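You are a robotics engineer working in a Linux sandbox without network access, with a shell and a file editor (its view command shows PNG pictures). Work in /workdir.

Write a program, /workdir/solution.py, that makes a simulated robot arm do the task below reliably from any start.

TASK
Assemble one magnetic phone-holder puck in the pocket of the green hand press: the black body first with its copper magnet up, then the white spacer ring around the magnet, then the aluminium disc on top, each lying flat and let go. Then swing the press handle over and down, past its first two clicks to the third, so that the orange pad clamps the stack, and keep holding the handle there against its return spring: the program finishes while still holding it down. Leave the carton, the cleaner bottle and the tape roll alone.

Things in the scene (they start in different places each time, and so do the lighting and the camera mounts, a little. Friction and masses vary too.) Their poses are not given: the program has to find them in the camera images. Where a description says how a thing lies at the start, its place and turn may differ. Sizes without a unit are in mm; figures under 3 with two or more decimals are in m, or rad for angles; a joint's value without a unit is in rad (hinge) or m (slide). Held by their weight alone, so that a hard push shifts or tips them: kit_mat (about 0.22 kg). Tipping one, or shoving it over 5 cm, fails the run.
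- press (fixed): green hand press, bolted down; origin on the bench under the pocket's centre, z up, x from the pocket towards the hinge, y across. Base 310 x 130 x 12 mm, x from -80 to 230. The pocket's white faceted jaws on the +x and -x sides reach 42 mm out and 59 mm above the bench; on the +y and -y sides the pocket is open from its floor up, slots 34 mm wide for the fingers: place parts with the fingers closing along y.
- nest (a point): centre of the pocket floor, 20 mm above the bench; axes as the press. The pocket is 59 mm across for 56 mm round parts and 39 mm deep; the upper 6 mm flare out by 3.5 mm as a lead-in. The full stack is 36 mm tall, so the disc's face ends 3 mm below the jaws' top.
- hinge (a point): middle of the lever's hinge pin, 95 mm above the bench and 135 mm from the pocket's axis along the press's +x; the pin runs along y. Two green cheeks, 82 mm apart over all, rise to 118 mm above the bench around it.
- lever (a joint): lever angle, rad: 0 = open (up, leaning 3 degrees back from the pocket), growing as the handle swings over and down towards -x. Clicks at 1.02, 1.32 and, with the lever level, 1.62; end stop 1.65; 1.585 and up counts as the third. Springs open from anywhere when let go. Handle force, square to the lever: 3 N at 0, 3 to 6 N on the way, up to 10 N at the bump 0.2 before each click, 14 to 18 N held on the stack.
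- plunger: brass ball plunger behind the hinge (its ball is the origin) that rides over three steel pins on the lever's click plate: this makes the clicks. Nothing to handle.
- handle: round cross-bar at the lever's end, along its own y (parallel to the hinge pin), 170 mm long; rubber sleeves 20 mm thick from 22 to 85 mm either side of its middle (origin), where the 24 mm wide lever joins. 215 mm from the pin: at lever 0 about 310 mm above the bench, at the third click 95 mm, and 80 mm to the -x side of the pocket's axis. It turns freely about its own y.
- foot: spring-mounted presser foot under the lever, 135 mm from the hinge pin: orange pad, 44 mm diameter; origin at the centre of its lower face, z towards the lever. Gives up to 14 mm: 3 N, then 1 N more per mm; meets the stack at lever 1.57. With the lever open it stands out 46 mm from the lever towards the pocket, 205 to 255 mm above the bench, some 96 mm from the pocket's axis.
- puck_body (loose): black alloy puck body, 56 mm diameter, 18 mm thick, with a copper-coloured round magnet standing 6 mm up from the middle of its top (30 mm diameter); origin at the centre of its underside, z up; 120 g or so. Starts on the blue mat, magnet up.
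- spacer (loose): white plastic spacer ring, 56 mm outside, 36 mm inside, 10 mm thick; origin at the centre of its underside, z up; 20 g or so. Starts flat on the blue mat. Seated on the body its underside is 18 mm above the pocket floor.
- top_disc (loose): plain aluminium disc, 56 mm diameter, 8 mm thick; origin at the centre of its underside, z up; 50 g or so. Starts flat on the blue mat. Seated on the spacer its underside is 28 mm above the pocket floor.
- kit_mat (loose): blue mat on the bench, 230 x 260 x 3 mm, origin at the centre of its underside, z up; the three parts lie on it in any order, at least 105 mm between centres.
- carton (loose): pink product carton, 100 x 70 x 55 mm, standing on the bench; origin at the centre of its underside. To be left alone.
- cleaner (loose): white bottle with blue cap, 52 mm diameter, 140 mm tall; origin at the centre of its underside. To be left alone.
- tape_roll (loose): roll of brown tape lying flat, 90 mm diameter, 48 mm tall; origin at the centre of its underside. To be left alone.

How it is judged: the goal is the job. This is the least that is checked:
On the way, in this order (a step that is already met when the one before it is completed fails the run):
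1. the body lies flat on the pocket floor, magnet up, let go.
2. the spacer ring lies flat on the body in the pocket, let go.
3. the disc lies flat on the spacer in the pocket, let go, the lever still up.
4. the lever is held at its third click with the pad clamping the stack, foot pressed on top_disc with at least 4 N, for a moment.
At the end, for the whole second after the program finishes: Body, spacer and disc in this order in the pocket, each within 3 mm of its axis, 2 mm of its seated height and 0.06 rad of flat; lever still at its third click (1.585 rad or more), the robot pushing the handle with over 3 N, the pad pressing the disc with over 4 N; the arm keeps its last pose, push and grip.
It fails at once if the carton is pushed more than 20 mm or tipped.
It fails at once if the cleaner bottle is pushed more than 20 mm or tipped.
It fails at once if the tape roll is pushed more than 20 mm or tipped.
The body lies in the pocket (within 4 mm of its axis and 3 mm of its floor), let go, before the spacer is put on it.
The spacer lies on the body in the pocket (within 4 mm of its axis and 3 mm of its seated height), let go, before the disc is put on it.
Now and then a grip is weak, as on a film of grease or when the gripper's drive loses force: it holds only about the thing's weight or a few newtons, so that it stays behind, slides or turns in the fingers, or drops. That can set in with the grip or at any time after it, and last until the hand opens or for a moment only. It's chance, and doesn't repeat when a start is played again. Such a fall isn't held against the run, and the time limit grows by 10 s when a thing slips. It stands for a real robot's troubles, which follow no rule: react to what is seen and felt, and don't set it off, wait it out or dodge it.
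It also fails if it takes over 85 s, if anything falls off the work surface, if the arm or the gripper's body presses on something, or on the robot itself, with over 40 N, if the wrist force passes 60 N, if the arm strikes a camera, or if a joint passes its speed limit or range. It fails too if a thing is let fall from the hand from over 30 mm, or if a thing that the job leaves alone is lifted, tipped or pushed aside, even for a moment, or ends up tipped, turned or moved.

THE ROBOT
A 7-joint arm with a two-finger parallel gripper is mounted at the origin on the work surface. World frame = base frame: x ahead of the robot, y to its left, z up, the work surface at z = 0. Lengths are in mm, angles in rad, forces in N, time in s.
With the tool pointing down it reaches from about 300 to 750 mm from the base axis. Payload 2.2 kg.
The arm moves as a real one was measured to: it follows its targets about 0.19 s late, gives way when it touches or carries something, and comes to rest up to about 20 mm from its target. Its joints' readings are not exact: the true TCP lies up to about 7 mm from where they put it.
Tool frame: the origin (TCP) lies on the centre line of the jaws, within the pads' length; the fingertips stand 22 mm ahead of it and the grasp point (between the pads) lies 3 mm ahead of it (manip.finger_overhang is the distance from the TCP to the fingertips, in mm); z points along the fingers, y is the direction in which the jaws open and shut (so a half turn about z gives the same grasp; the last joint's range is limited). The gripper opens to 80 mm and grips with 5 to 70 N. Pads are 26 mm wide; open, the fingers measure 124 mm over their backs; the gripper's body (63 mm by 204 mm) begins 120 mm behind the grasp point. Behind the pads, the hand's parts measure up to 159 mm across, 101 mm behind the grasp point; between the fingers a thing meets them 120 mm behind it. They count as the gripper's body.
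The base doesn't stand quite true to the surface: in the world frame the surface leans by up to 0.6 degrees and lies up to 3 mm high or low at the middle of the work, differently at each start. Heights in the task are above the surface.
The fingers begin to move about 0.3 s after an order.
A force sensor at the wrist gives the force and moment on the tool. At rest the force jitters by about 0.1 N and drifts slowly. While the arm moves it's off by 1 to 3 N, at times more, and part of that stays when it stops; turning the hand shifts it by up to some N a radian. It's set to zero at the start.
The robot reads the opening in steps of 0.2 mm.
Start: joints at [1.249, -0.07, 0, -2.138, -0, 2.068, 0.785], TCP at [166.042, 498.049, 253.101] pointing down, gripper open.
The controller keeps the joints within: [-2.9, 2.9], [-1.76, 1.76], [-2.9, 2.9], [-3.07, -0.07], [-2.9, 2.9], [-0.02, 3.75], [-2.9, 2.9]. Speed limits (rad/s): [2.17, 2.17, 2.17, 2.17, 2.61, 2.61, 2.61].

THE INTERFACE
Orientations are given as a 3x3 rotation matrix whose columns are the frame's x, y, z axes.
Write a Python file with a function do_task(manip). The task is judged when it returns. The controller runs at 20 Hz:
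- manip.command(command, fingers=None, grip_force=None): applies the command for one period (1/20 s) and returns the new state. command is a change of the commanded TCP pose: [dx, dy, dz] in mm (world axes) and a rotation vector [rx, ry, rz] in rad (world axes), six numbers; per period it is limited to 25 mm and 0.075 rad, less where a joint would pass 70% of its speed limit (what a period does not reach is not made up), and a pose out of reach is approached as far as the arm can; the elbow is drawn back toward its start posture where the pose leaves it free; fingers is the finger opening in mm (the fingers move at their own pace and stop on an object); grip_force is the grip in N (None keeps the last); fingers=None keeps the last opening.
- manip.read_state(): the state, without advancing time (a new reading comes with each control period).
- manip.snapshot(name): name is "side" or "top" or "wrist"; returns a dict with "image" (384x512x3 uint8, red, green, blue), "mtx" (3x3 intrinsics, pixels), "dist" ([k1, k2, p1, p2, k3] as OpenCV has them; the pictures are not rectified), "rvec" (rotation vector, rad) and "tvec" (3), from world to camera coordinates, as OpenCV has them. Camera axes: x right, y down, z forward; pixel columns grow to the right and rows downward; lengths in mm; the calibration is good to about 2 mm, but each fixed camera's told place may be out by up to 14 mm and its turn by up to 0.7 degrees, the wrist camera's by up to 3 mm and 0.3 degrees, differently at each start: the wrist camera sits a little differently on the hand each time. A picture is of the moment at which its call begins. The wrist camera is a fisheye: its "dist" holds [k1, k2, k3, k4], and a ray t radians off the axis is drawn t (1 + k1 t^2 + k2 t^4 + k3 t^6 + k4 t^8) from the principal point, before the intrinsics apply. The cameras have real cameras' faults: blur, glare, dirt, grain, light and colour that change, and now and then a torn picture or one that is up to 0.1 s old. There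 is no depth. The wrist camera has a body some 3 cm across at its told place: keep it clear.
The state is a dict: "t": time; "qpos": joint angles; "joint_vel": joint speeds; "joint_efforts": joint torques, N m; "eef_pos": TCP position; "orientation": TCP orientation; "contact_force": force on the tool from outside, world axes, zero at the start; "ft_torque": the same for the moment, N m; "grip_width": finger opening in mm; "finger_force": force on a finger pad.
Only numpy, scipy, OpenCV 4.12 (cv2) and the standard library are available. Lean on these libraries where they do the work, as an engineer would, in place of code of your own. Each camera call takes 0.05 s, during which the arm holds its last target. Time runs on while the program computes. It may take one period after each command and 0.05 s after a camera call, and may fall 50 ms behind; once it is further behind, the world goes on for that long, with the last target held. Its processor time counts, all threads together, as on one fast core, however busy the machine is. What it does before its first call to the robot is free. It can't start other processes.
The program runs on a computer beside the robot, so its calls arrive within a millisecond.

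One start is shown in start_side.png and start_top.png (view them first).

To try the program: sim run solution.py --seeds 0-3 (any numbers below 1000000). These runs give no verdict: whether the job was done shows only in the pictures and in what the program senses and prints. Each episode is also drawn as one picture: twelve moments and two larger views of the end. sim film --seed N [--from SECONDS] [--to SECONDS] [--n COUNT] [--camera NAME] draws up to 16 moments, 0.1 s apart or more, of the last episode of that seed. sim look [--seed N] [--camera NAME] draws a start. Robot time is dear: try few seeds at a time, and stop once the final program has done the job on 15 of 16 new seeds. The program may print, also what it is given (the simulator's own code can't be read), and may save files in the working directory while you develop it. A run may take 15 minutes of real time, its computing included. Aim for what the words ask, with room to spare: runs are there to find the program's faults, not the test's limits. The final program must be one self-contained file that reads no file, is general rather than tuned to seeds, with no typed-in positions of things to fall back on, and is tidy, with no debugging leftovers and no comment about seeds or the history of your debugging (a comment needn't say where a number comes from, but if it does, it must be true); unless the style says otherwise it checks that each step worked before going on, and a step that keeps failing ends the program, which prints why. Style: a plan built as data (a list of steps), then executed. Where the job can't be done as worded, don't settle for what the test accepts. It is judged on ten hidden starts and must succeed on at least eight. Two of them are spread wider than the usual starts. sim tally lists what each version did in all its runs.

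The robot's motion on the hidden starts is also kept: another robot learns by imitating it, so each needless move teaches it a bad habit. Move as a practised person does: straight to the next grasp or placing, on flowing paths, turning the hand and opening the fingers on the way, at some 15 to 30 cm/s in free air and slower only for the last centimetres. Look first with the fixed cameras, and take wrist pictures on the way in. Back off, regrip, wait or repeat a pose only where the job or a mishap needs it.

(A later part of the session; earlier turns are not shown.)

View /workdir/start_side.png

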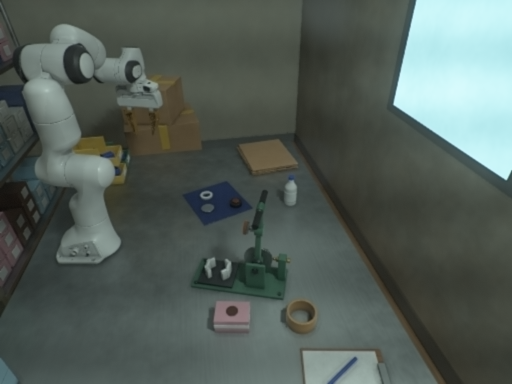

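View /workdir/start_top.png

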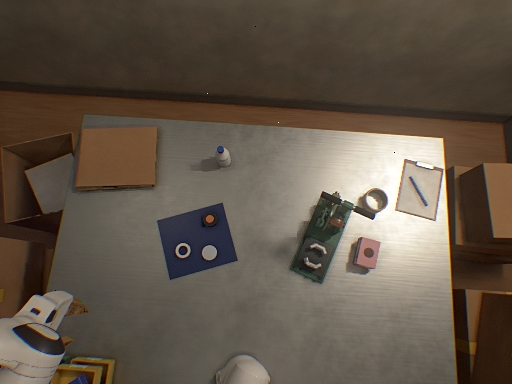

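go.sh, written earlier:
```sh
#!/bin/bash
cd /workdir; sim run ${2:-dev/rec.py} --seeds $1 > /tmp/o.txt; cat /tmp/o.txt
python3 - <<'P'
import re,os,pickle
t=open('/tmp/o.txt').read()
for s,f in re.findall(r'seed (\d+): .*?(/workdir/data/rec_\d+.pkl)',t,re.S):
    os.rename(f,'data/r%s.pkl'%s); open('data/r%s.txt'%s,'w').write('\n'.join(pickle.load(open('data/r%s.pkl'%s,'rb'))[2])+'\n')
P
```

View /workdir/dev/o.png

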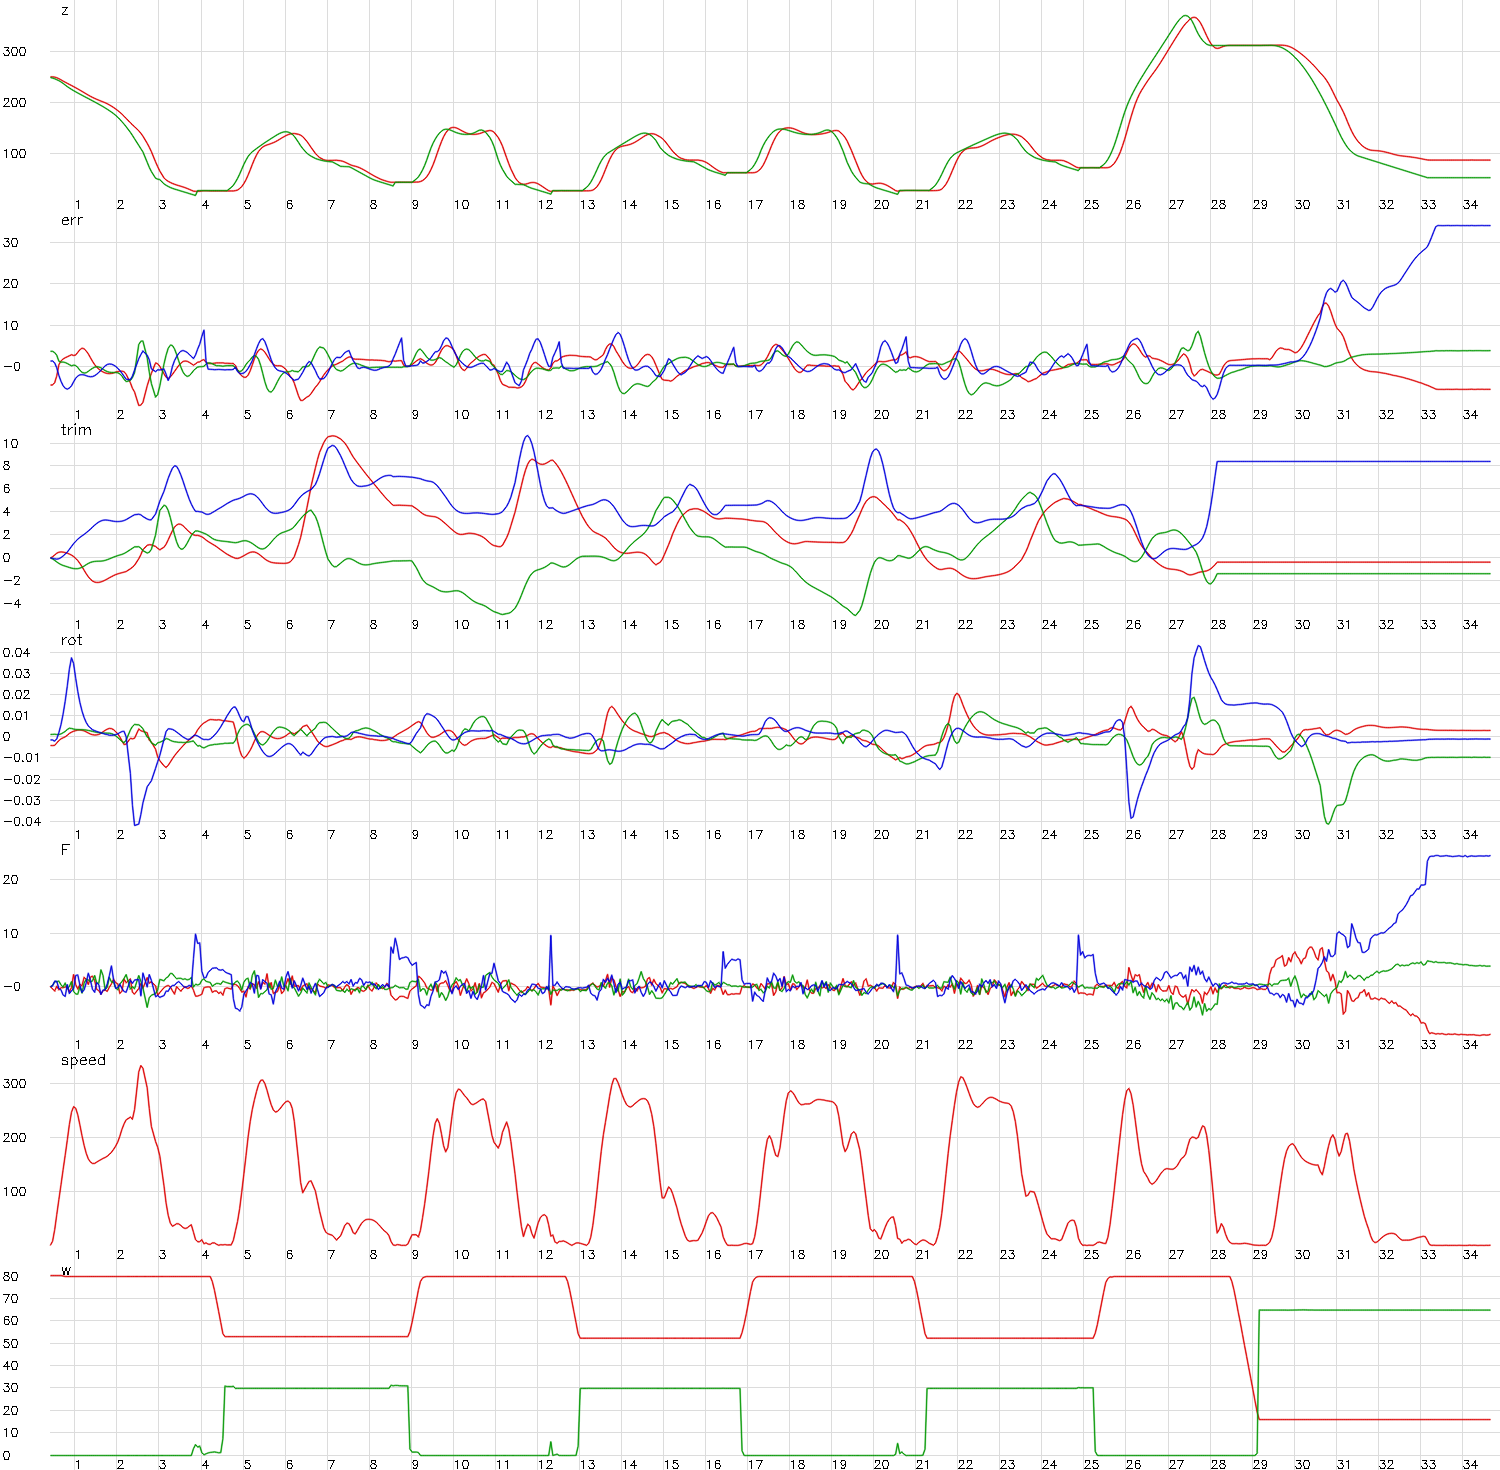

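```bash
cd /workdir; sed -i 's/    S.do_task(f); S.PLAN\[:\]=plan/    try: S.do_task(f)\n    except AttributeError: out.append((f.t,"FAIL"))\n    S.PLAN[:]=plan/' dev/fake.py; python3 dev/fake.py; wc solution.py
```

```text
3.2999999999999963 touch body [ 1.2  3.9 -1. ] [492.  290.5   3. ]
3.999999999999994 held [ 1.1 -2.3 22.7] 53 30
7.249999999999982 seat body [ 1.   0.5 -0.5] [486.57  16.76   0.    -0.53]
7.84999999999998 7.8 s, pick up the spacer: the hand ran into something
9.800000000000004 FAIL
  940  5703 46228 solution.py
```

```bash
cd /workdir; sed -i 's/near=S.apart(s.pos,s.press)<20;/near=S.apart(s.pos,s.press)<20 and s.was;/' dev/fake.py; python3 dev/fake.py
cat > dev/tune.py <<'E'
import sys; sys.path[:0]=['dev','.']
from fake import *
from multiprocessing import Pool
def trial(g):
    S.G.update(g); pe=[];le=[];T=[];rough=[];vt=[]
    for k in range(5):
        press,spots=scene(np.random.default_rng(k)); f,out=episode(press,spots,k,[1,1.15,.85,1,1][k],False)
        if out[-1][1][:4]!='Done': return 99,'fail'
        get=lambda n:np.array([s[n] for s in f.log]); t=get('t');P=get('eef_pos'); V=np.gradient(P,t,axis=0); T.append(t[-1])
        for o in out:
            if o[1] in('touch','seat'):
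                i=np.searchsorted(t,o[0]-1e-6); vt.append(abs(V[i-5:i-1,2]).max())
                j=i-1
                while P[j,2]<110: j-=1
                v=V[j:i-3]; rough.append(np.maximum(np.diff(-v[:,2]),0).sum()/10+np.abs(np.diff(v[:,:2],axis=0)).sum()/40)
            if o[1]=='touch': pe.append(S.apart(P[i],spots[o[2]]))
        A=np.array([o[2] for o in out if o[1]=='  at']); ta=np.array([o[0] for o in out if o[1]=='  at']); z=np.interp(ta,t,P[:,2])
        le+=list(np.hypot(*A[(z<84)&(z>72),:2].T))
    r=lambda x:np.sqrt(np.mean(np.square(x)))
    return r(pe)+2*r(le)+.3*max(le)+.4*np.mean(T)+.3*np.mean(rough)+.04*np.mean(vt),'pick %.1f/%.1f place %.1f/%.1f T %.1f rough %.1f vtouch %.0f'%(r(pe),max(pe),r(le),max(le),np.mean(T),np.mean(rough),np.mean(vt))
if __name__=='__main__':
    base=dict(S.G); sd=dict(w=.002,tau=.02,ff=.15,fv=.2,lag=.015,spread=.02,ki=.7,v0=60,kr=.6,kp=.15,shift=2,pickH=15,pickL=10,placeH=12,placeL=10)
    rng=np.random.default_rng(0); print(trial(base))
    with Pool(4) as p:
      for it in range(12):
        gs=[{k:max(v+sd[k]*rng.normal()*(1-it/18),0.02*sd[k]) for k,v in base.items()} for _ in range(32)]
        res=p.map(trial,gs); o=np.argsort([r[0] for r in res])[:7]; base={k:float(np.mean([gs[i][k] for i in o])) for k in base}
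        print(it,trial(base),flush=True)
    print({k:round(v,4) for k,v in base.items()})
E
time OMP_NUM_THREADS=1 python3 dev/tune.py
```

```text
3.2999999999999963 touch body [ 1.2  3.9 -1. ] [492.  290.5   3. ]
3.999999999999994 held [ 1.1 -2.3 22.7] 53 30
7.249999999999982 seat body [ 1.   0.5 -0.5] [486.57  16.76   0.    -0.53]
10.85000000000002 touch spacer [ 2.8  1.1 -0.2] [392.3 288.9   2. ]
11.55000000000003 held [ 0.3 -0.6 22.4] 53 30
14.45000000000007 seat spacer [ 1.4  0.8 -0.4] [486.61  16.48   0.    -0.53]
17.90000000000012 touch disc [ 0.7  0.3 -0.6] [612.1 242.8   2. ]
18.60000000000013 held [ 1.9 -1.4 22.4] 53 30
21.250000000000167 seat disc [ 1.8  2.  -0.1] [486.61  16.53   0.    -0.53]
25.500000000000227 handle 16 [ 0.2  0.1 -0.1]
29.000000000000277 end 1.678 [-0.3  0.  24.3]
29.000000000000277 Done at 29.0 s: holding the handle down with 24 N.
(np.float64(21.309778913750495), 'pick 3.7/7.0 place 1.5/3.2 T 24.9 rough 7.9 vtouch 33')
0 (np.float64(19.313122892143586), 'pick 2.7/5.8 place 1.3/2.7 T 24.9 rough 6.5 vtouch 33')
1 (np.float64(18.39456349138505), 'pick 2.6/5.2 place 1.1/2.2 T 24.9 rough 5.7 vtouch 30')
2 (np.float64(18.026132042975377), 'pick 2.7/6.1 place 1.0/2.3 T 25.2 rough 4.9 vtouch 30')
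3 (np.float64(17.889686317316848), 'pick 2.5/3.5 place 1.0/2.7 T 25.1 rough 4.8 vtouch 29')
4 (np.float64(17.775521279042515), 'pick 2.4/3.4 place 1.0/2.0 T 25.2 rough 4.7 vtouch 30')
5 (np.float64(18.335714843850806), 'pick 2.9/6.6 place 1.0/3.1 T 25.3 rough 4.2 vtouch 27')
6 (np.float64(18.057422634963018), 'pick 2.4/3.3 place 1.1/3.4 T 25.2 rough 3.9 vtouch 30')
7 (np.float64(17.428681821782373), 'pick 2.2/4.1 place 1.0/2.6 T 25.3 rough 4.1 vtouch 30')
8 (np.float64(17.2972236773947), 'pick 2.1/3.2 place 1.0/2.3 T 25.4 rough 4.1 vtouch 29')
9 (np.float64(17.221839124816796), 'pick 1.9/2.8 place 1.0/2.4 T 25.4 rough 4.1 vtouch 30')
10 (np.float64(17.315526700244504), 'pick 2.0/2.7 place 1.0/2.6 T 25.4 rough 4.0 vtouch 29')
11 (np.float64(17.396793059243507), 'pick 2.1/3.7 place 1.0/2.5 T 25.5 rough 4.2 vtouch 29')
{'w': 0.0022, 'tau': 0.0964, 'ff': 0.7887, 'fv': 0.7598, 'lag': 0.2288, 'spread': 0.0301, 'ki': 1.6073, 'v0': 69.6704, 'kr': 1.47, 'kp': 0.2437, 'shift': 8.3355, 'pickH': 167.9379, 'pickL': 32.5696, 'placeH': 83.217, 'placeL': 29.498}

real	14m14.246s
user	51m3.161s
sys	0m0.855s
```

```bash
cd /workdir; PYTHONPATH=dev python3 - <<'E'
from ed import *
between("G = dict(","\n","G = dict(w=0.0025, tau=0.1, ff=0.8, fv=0.8, lag=0.225, spread=0.035, ki=2.0, v0=80, kr=1.5, kp=0.25, shift=8, pickH=160, pickL=30, placeH=80, placeL=28)")
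save()
E
sed -i "s/^import solution/import solution,numpy; numpy.set_printoptions(suppress=True)/" dev/rec.py
dev/go.sh 2-5; grep -h stack data/r[2-5].txt; python3 dev/show.py 2
```

View /workdir/dev/o.png

```text
seed 2: ran (39.04 s, 0.19 s of it while the program computed)
  peaks (forces smoothed over 0.04 s; joint_speed as a share of its limit): {'wrist_N': 27.71, 'joint_speed': 0.58}
  printed:
    3.59 touch body [0.1 1.3 5.4] [579.1 332.1   3. ]
    4.34 held [-0.6  2.5 22.7] 53.11 30.10992093652021
    4.94 4.9 s, seat the body: the body slipped out of the fingers
    7.89 touch body [ 0.8  1.1 -0.9] [642.1 258.    8.4]
    8.64 held [ 0.7  1.4 23.3] 50.172000000000004 30.19039251781166
    12.84 seat body [-5.9  0.3  0. ] [ 449.4  -240.     -0.79   -0.53]
    16.69 16.7 s, pick up the spacer: the spacer is not where it was
    20.04 touch spacer [ 2.7 -0.2  3.8] [583.9 323.6   2.2]
    20.79 held [ 0.7  5.5 24.2] 51.528 30.045544061867986
    25.54 seat spacer [6.9 2.8 8.8] [ 449.06 -239.47   -1.22   -0.54]
    26.04 26.0 s, seat the spacer: the spacer was felt +9 mm from its seat
    29.89 touch spacer [-0.2 -0.3 15.9] [ 462.4 -246.6    1.8]
    29.94 29.9 s, pick up the spacer: a finger came down on the spacer or on something beside it
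    33.89 touch spacer [ 2.2  3.8 43.8] [ 464.9 -232.     1.8]
    33.94 33.9 s, pick up the spacer: a finger came down on the spacer or on something beside it
    37.69 touch spacer [ 2.2  4.7 44.8] [ 464.4 -233.7    1.8]
    37.74 37.7 s, pick up the spacer: a finger came down on the spacer or on something beside it
    37.74 Giving up: could not pick up the spacer in 4 tries.
    /workdir/data/rec_1799227899763.pkl
seed 3: ran (39.07 s, 0.32 s of it while the program computed)
  peaks (forces smoothed over 0.04 s; joint_speed as a share of its limit): {'wrist_N': 35.76, 'joint_speed': 0.58}
  printed:
    3.77 touch body [-1.2  0.8  0.8] [401.4 272.8   0.7]
    4.52 held [-0.6  2.7 23.2] 53.11 29.99928769644157
    8.52 seat body [ 0.1  0.7 -1.5] [ 423.11 -105.21   -1.05   -0.3 ]
    12.87 touch spacer [ 2.6 -1.2  2.6] [484.9 389.2   1.5]
    13.62 held [ 6.8  2.6 21.5] 51.98 30.028967471444048
    14.17 14.2 s, seat the spacer: the spacer slipped out of the fingers
    16.67 touch spacer [0.9 0.1 2.6] [481.8 389.5   0.4]
    17.42 held [ 4.5  2.6 22.3] 49.946 30.197079825466062
    21.27 seat spacer [-1.   0.6  0.4] [ 423.48 -104.63   -2.22   -0.31]
    25.62 touch disc [ 0.7 -1.1  0.1] [396.5 369.1   1.5]
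    26.37 held [ 2.6  3.1 22.4] 49.72 30.064677186019253
    29.97 seat disc [-0.6  0.7  0.2] [ 423.46 -104.12   -2.32   -0.3 ]
    34.47 handle 13.333999999999998 [-7.   3.1  1.2]
    37.77 end 1.685 [-10.4   9.9  32.5]
    37.77 Done at 37.8 s: holding the handle down with 33 N.
    /workdir/data/rec_1799227898782.pkl
seed 4: ran (33.62 s, 0.38 s of it while the program computed)
  peaks (forces smoothed over 0.04 s; joint_speed as a share of its limit): {'wrist_N': 26.52, 'joint_speed': 0.57}
  printed:
    3.21 touch body [-1.3  1.2  0.7] [412.6 332.6   8. ]
    3.96 held [-1.8  2.2 23.2] 53.11 30.00061646103859
    8.16 seat body [-0.6  0.4  3. ] [ 464.72 -117.36    3.05   -0.54]
    12.16 touch spacer [ 1.5  0.7 -0.1] [367.7 252.8   8.7]
    12.91 held [ 3.2  1.9 26.6] 52.205999999999996 30.00028926477171
    16.31 seat spacer [-0.3  0.3 -0. ] [ 464.58 -117.59    2.99   -0.54]
    20.41 touch disc [ 1.3 -1.1  0. ] [510.6 296.6   8.7]
    21.16 held [ 4.7  2.3 25.9] 52.432 30.228264729230432
    24.51 seat disc [-1.   0.5  0.6] [ 464.42 -117.93    2.34   -0.54]
    28.96 handle 16.046 [-0.7  0.3  0.1]
    32.06 end 1.655 [-7.5  4.5 25.4]
    32.06 Done at 32.1 s: holding the handle down with 25 N.
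    /workdir/data/rec_1799227882924.pkl
seed 5: ran (35.33 s, 0.53 s of it while the program computed)
  peaks (forces smoothed over 0.04 s; joint_speed as a share of its limit): {'wrist_N': 20.82, 'joint_speed': 0.6}
  printed:
    3.76 touch body [1.  1.1 4.5] [509.8 208.1   2.2]
    4.51 held [ 2.1  2.8 22.7] 53.11 30.1198772176906
    8.76 seat body [0.8 0.1 1.1] [ 469.13 -175.65   -1.02   -0.45]
    13.36 touch spacer [ 4.5 -1.3  1.2] [565.1 280.4   6.7]
    14.11 held [ 4.4  3.3 23.9] 51.98 30.31191244837828
    18.01 seat spacer [-0.2  0.8  0.1] [ 469.11 -175.71   -1.2    -0.45]
    22.16 touch disc [ 3.7 -0.3 -0.5] [557.8 125.6   6.7]
    22.91 held [ 2.6  2.9 23.9] 52.432 30.35918061621487
    26.26 seat disc [ 1.   0.8 -0. ] [ 468.98 -176.16   -1.08   -0.45]
    30.71 handle 16.046 [0.8 0.1 1. ]
    33.76 end 1.646 [-3.5  3.8 20.7]
    33.76 Done at 33.8 s: holding the handle down with 21 N.
    /workdir/data/rec_1799227883179.pkl
seed 2 drawn, picture: /workdir/pics/film_29_2.png
seed 3 drawn, picture: /workdir/pics/film_29_3.png
seed 4 drawn, picture: /workdir/pics/film_29_4.png
seed 5 drawn, picture: /workdir/pics/film_29_5.png
4 run
13.34   stack -0.19 0.19
26.99   stack 1.38 -0.03
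30.99   stack 1.37 -0.03
34.89   stack 1.38 -0.03
8.97   stack 1.21 -0.25
21.77   stack 1.54 1.39
30.47   stack -0.01 1.18
8.61   stack 1.09 -0.6
16.81   stack 1.09 0.91
25.01   stack 0.0 0.85
9.21   stack 1.28 -0.08
18.51   stack 1.33 0.87
26.76   stack -0.03 0.74
```

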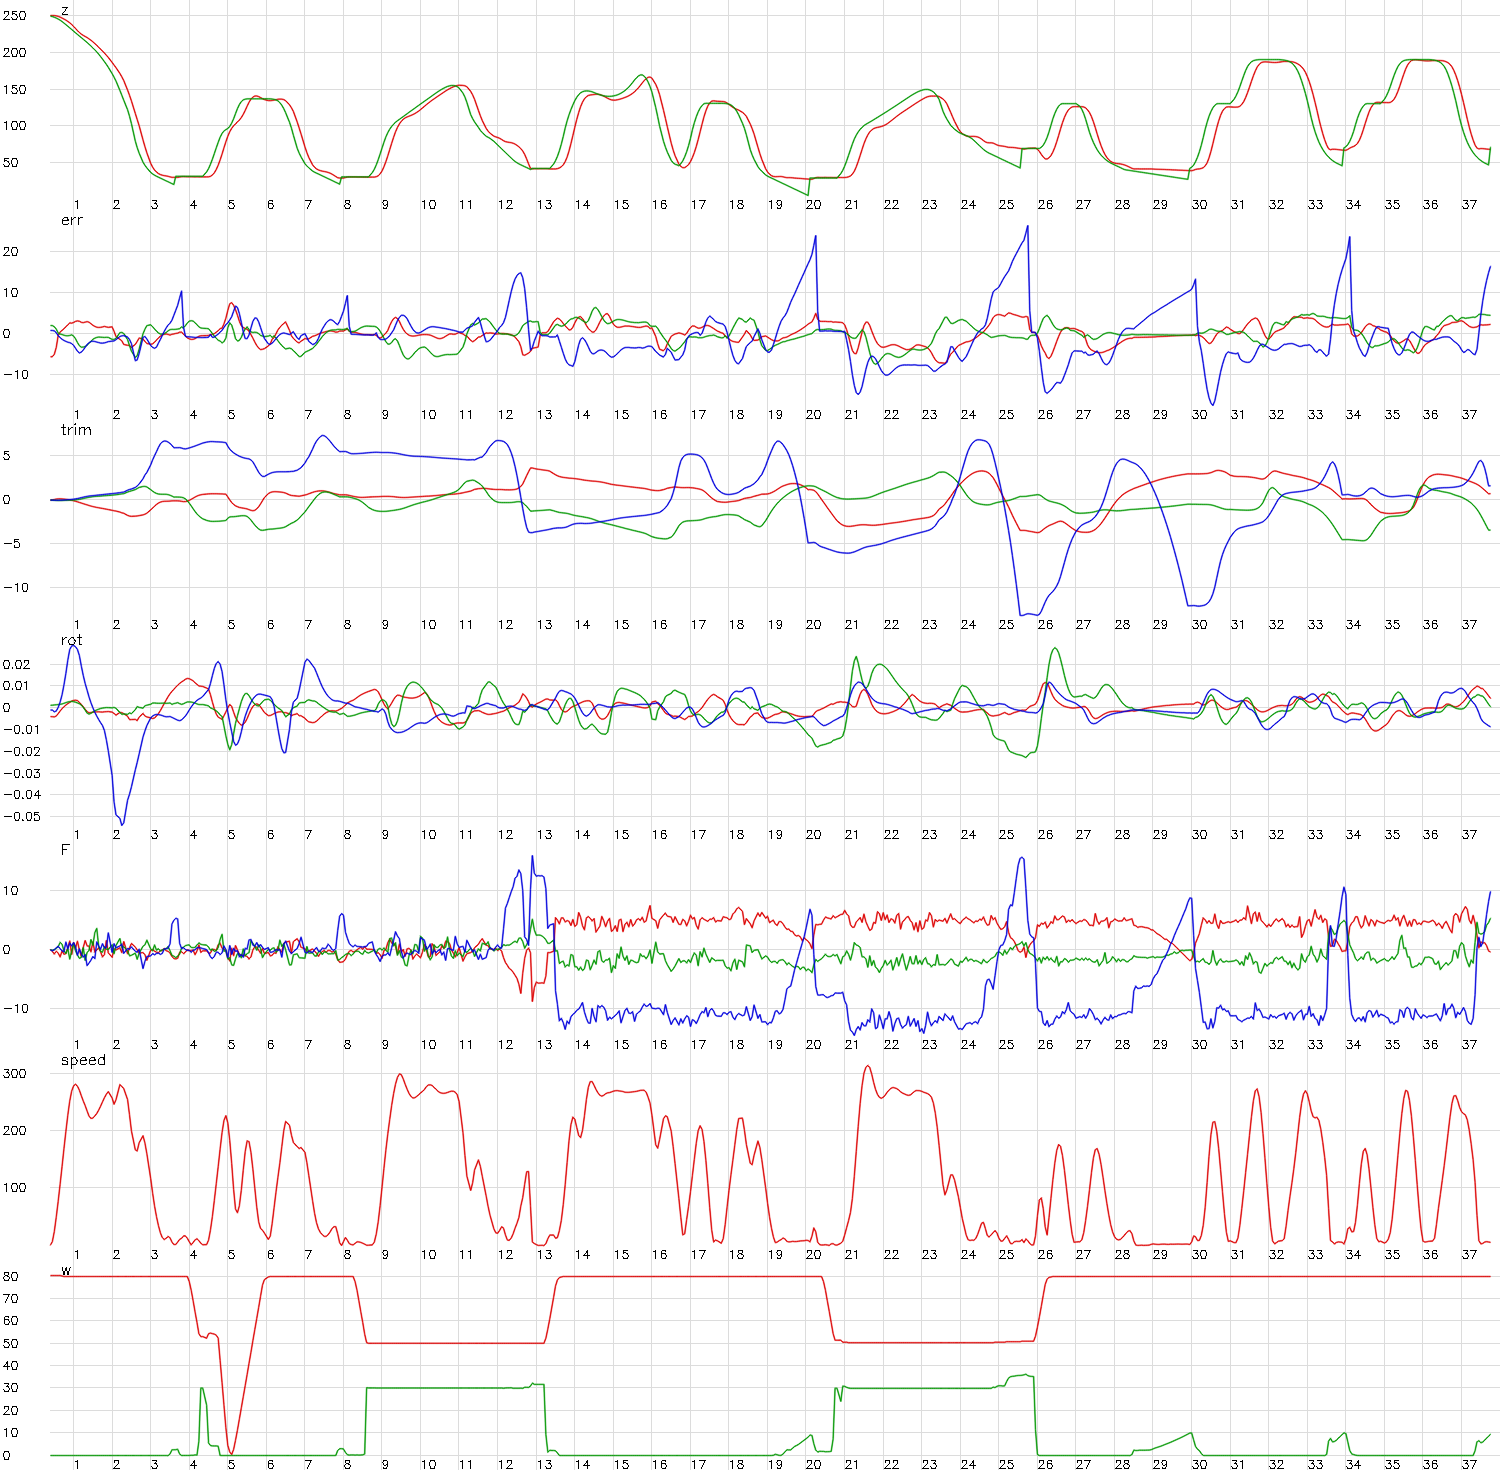

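```bash
cd /workdir; grep -v ' at ' data/r2.txt | head -32; grep -v ' at ' data/r3.txt | grep -v press | sed -n '10,200p'; python3 dev/show.py 2 2 14; cp dev/o2.png dev/o3.png;  python3 dev/show.py 3 11 38
```

View /workdir/dev/o3.png

View /workdir/dev/o.png

```text
0.00   top body [588. 339.   3.] 0.62
0.00   top spacer [654. 258.   3.] 0.79
0.00   top disc [540. 219.   3.] 0.83
0.00   top press [ 452. -236.    0.] -0.559 0.7 0.82 0.74
1.89   part body [594.1 333.4   3. ] 0.83 0.89
2.09   part body [581.9 331.6   3. ] 0.81 0.85
2.29   part body [580.9 331.9   3. ] 0.76 0.89
2.49   part body [580.1 331.8   3. ] 0.71 0.8
2.69   part body [579.1 332.1   4.7] 0.65 0.76
2.89   part body [577.7 333.1  -0. ] 0.56 0.69
3.59 touch body [0.1 1.3 5.4] [579.1 332.1   3. ]
4.34   part body [580.6 336.6   8.4] 0.46 0.7
4.34 held [-0.6  2.5 22.7] 53.11 30.10992093652021
4.94 4.9 s, seat the body: the body slipped out of the fingers
5.94   scan [(array([639., 265.,   8.]), np.float32(0.82)), (array([633., 268.,  25.]), np.float32(0.96)), (array([621., 274.,  45.]), np.float32(0.89)), (array([610., 282.,  64.]), np.float32(0.78))]
5.94   part body [641.6 261.5   8.4] 0.93 0.76
6.49   part body [646.5 253.7   8.4] 0.95 0.85
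6.69   part body [642.3 258.    8.4] 0.97 0.98
6.89   part body [642.1 257.4   8.4] 0.96 1.0
7.09   part body [640.9 258.2   8.4] 0.91 0.98
7.89 touch body [ 0.8  1.1 -0.9] [642.1 258.    8.4]
8.64   part body [643.2 262.7   7.5] 0.71 0.8
8.64 held [ 0.7  1.4 23.3] 50.172000000000004 30.19039251781166
10.99   press [ 450.  -240.5   -0. ] -0.53 0.82 0.91
11.19   press [ 449.3 -240.     0. ] -0.528 0.79 0.91
11.39   press [ 449.4 -240.    -0.8] -0.534 0.78 0.91
11.59   press [ 449.3 -239.5   -1. ] -0.539 0.79 0.87
11.79   press [ 449.5 -239.    -1.4] -0.536 0.79 0.92
12.84 seat body [-5.9  0.3  0. ] [ 449.4  -240.     -0.79   -0.53]
13.34   stack -0.19 0.19
15.99   part spacer [621.9 253.    8.4] 0.19 0.63
16.19   part spacer [688.7 273.3   8.4] 0.2 0.31
3.77 touch body [-1.2  0.8  0.8] [401.4 272.8   0.7]
4.52   part body [401.8 277.    1.5] 0.49 0.87
4.52 held [-0.6  2.7 23.2] 53.11 29.99928769644157
8.52 seat body [ 0.1  0.7 -1.5] [ 423.11 -105.21   -1.05   -0.3 ]
8.97   stack 1.21 -0.25
11.47   part spacer [485.1 388.4   3. ] 0.98 1.0
11.67   part spacer [485.4 388.6   3. ] 0.98 1.0
11.87   part spacer [484.9 389.2   3. ] 0.97 1.0
12.07   part spacer [484.3 389.8   3. ] 0.83 1.0
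12.87 touch spacer [ 2.6 -1.2  2.6] [484.9 389.2   1.5]
13.62   part spacer [482.9 392.7   5.6] 0.46 0.87
13.62 held [ 6.8  2.6 21.5] 51.98 30.028967471444048
14.17 14.2 s, seat the spacer: the spacer slipped out of the fingers
15.17   scan [(array([483., 390.,   2.]), np.float32(0.99)), (array([477., 390.,  19.]), np.float32(0.97)), (array([467., 388.,  39.]), np.float32(0.81)), (array([461., 391.,  58.]), np.float32(0.76))]
15.17   part spacer [483.  389.5   0.5] 0.94 1.0
15.27   part spacer [482.5 389.5   1.9] 0.98 1.0
15.47   part spacer [482.2 389.3   1.9] 0.98 1.0
15.67   part spacer [481.8 389.5   1.9] 0.96 1.0
15.87   part spacer [479.6 390.1   1.9] 0.82 0.85
16.67 touch spacer [0.9 0.1 2.6] [481.8 389.5   0.4]
17.42   part spacer [480.4 393.6   4.6] 0.45 0.87
17.42 held [ 4.5  2.6 22.3] 49.946 30.197079825466062
21.27 seat spacer [-1.   0.6  0.4] [ 423.48 -104.63   -2.22   -0.31]
21.77   stack 1.54 1.39
24.12   part disc [397.2 367.4   2.6] 0.99 1.0
24.32   part disc [396.  370.9   2.6] 0.99 1.0
24.52   part disc [397.  368.4   2.6] 0.98 1.0
24.72   part disc [396.5 369.1   2.6] 0.97 1.0
24.92   part disc [396.3 369.1   2.6] 0.95 1.0
25.62 touch disc [ 0.7 -1.1  0.1] [396.5 369.1   1.5]
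26.37   part disc [396.8 372.5   2.7] 0.67 0.82
26.37 held [ 2.6  3.1 22.4] 49.72 30.064677186019253
29.97 seat disc [-0.6  0.7  0.2] [ 423.46 -104.12   -2.32   -0.3 ]
30.47   stack -0.01 1.18
34.47 handle 13.333999999999998 [-7.   3.1  1.2]
34.52   swing 0.005 0.006 [0. 0.] [-7.6  0.8  0.9] 13.333999999999998 64.98948818072677
34.57   swing 0.015 0.006 [0. 0.] [-7.3  0.8  0.8] 13.333999999999998 64.98912024311721
34.62   swing 0.03 0.007 [0. 0.] [-5.4  0.9  0.7] 13.333999999999998 64.98937133699656
34.67   swing 0.05 0.01 [0. 0.] [-0.8  0.9 -0.8] 13.333999999999998 64.98962173238397
34.72   swing 0.075 0.014 [0. 0.] [ 2.8  0.8 -2.2] 13.333999999999998 64.98954936861992
34.77   swing 0.105 0.019 [0. 0.] [ 3.3  0.8 -2.3] 13.333999999999998 64.987957701087
34.82   swing 0.14 0.028 [0. 0.] [ 3.7  1.1 -2.1] 13.333999999999998 64.98689973726869
34.87   swing 0.18 0.042 [0. 0.] [ 4.1  1.1 -2. ] 13.333999999999998 64.98672913759947
34.92   swing 0.225 0.063 [0. 0.] [ 4.5  1.2 -1.7] 13.333999999999998 64.9863207153976
34.97   swing 0.27 0.089 [0. 0.] [ 5.1  1.9 -1.5] 13.333999999999998 64.98641688376665
35.02   swing 0.315 0.122 [0. 0.] [ 4.9  2.5 -2.2] 13.333999999999998 64.98630048707128
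35.07   swing 0.36 0.159 [0. 0.] [ 3.8  2.4 -2.9] 13.333999999999998 64.9861766025424
35.12   swing 0.405 0.201 [-0.1  0. ] [ 3.8  1.8 -2.7] 13.333999999999998 64.98646633699536
35.17   swing 0.45 0.245 [-0.2  0. ] [ 4.2  1.  -2.7] 13.333999999999998 64.98614475131035
35.22   swing 0.495 0.29 [-0.4  0. ] [ 4.3  0.7 -3.3] 13.333999999999998 64.98638391494751
35.27   swing 0.54 0.336 [-0.6  0. ] [ 4.6  1.8 -3.6] 13.333999999999998 64.98604517430067
35.32   swing 0.585 0.384 [-1.  0.] [ 4.9  2.7 -2.6] 13.333999999999998 64.98603411018848
35.37   swing 0.63 0.431 [-1.2  0. ] [ 6.2  2.5 -2. ] 13.333999999999998 64.98640364035964
35.42   swing 0.675 0.476 [-1.4  0. ] [ 5.9  1.8 -2.1] 13.333999999999998 64.98199548572302
35.47   swing 0.72 0.52 [-1.7  0. ] [ 5.1  1.1 -2.2] 13.333999999999998 64.97589323669672
35.52   swing 0.765 0.563 [-2.  0.] [ 5.1  1.  -2.2] 13.333999999999998 64.97258677147329
35.57   swing 0.81 0.604 [-2.3  0. ] [ 4.7  1.8 -1.3] 13.333999999999998 64.97115287929773
35.62   swing 0.855 0.644 [-2.4  0. ] [ 4.9  1.3 -0.9] 13.333999999999998 64.97078167274594
35.67   swing 0.9 0.683 [-2.6  0. ] [ 6.2  0.7 -0.2] 13.333999999999998 64.97029619291425
35.72   swing 0.945 0.722 [-2.8  0. ] [6.3 1.1 1.5] 13.333999999999998 64.97033206745982
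35.77   swing 0.99 0.758 [-2.8  0. ] [3.5 1.  4.1] 13.333999999999998 64.96979165822268
35.82   swing 1.035 0.794 [-2.8  0. ] [3.3 1.6 6.1] 13.333999999999998 64.96944176964462
35.87   swing 1.08 0.822 [-2.8  0. ] [4.  1.7 6.6] 13.333999999999998 64.96990802697837
35.92   swing 1.125 0.854 [-2.8  0. ] [2.2 2.5 7.9] 13.333999999999998 64.9695085734129
35.97   swing 1.17 0.891 [-2.6  0. ] [0.7 3.1 9.6] 13.333999999999998 64.96932028792799
36.02   swing 1.215 0.934 [-2.1  0.1] [-0.2  2.9 10.1] 13.333999999999998 64.96912781149149
36.07   swing 1.26 0.981 [-1.5  0.2] [-1.2  3.4  9.5] 13.333999999999998 64.96952025219798
36.12   swing 1.305 1.033 [-0.9  0.3] [-2.  4.  8.] 13.333999999999998 64.97038744390011
36.17   swing 1.35 1.084 [-0.3  0.6] [-2.8  3.9  7.5] 13.333999999999998 64.97028714045882
36.22   swing 1.395 1.131 [0.2 0.8] [-4.   3.7 10.6] 13.333999999999998 64.97070288285613
36.27   swing 1.44 1.176 [1.1 0.9] [-5.4  4.2 13. ] 13.333999999999998 64.97149296104908
36.32   swing 1.483 1.221 [2.3 1.2] [-6.1  4.7 12.4] 13.333999999999998 64.97363009490073
36.37   swing 1.522 1.269 [3.5 1.5] [-3.9  4.6  9.9] 13.333999999999998 64.97363582253456
36.42   swing 1.557 1.317 [4.2 1.8] [-2.4  3.4  7.4] 13.333999999999998 64.97519167140126
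36.47   swing 1.589 1.365 [4.5 2. ] [-3.   2.2  7.5] 13.333999999999998 64.97680518776178
36.52   swing 1.616 1.409 [4.8 2. ] [-3.3  2.2  9.5] 13.333999999999998 64.97757241129875
36.57   swing 1.64 1.449 [5.2 2. ] [-4.1  3.3 10.3] 13.333999999999998 64.97840853407979
36.62   swing 1.661 1.484 [5.7 2.1] [-5.2  4.3  9.8] 13.333999999999998 64.97887311503291
36.67   swing 1.679 1.518 [6.3 2.4] [-4.7  4.5  9. ] 13.333999999999998 64.97906997799873
36.72   swing 1.694 1.548 [6.8 2.7] [-3.5  4.6  8.1] 13.333999999999998 64.97928835451603
36.77   swing 1.707 1.575 [7. 3.] [-2.6  4.   7.4] 13.333999999999998 64.97907478362322
36.82   swing 1.719 1.599 [7.1 3.2] [-2.4  3.8  8.2] 13.333999999999998 64.97891882434487
36.87   swing 1.732 1.617 [7.1 3.4] [-3.4  4.2  9.9] 13.333999999999998 64.97911434620619
36.92   swing 1.744 1.631 [7.2 3.7] [-3.9  4.1 10.9] 13.333999999999998 64.97936429455876
36.97   swing 1.757 1.641 [7.4 3.9] [-4.2  4.3 12.7] 13.333999999999998 64.97938075102866
37.02   swing 1.769 1.65 [7.6 4.2] [-4.9  4.7 14.7] 13.333999999999998 64.97981054708362
37.07   swing 1.782 1.656 [7.9 4.5] [-5.6  4.8 16.2] 13.333999999999998 64.98000805266201
37.12   swing 1.794 1.662 [8.3 4.8] [-5.7  5.3 17.1] 13.333999999999998 64.9803614616394
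37.17   swing 1.807 1.668 [8.7 5.3] [-6.1  5.8 17.8] 13.333999999999998 64.9808291438967
37.22   swing 1.819 1.675 [9.1 5.8] [-6.8  5.9 18.6] 13.333999999999998 64.98120937496424
37.27   swing 1.829 1.682 [9.6 6.3] [-8.5  5.9 23.3] 13.333999999999998 64.98186869546771
37.77 end 1.685 [-10.4   9.9  32.5]
```

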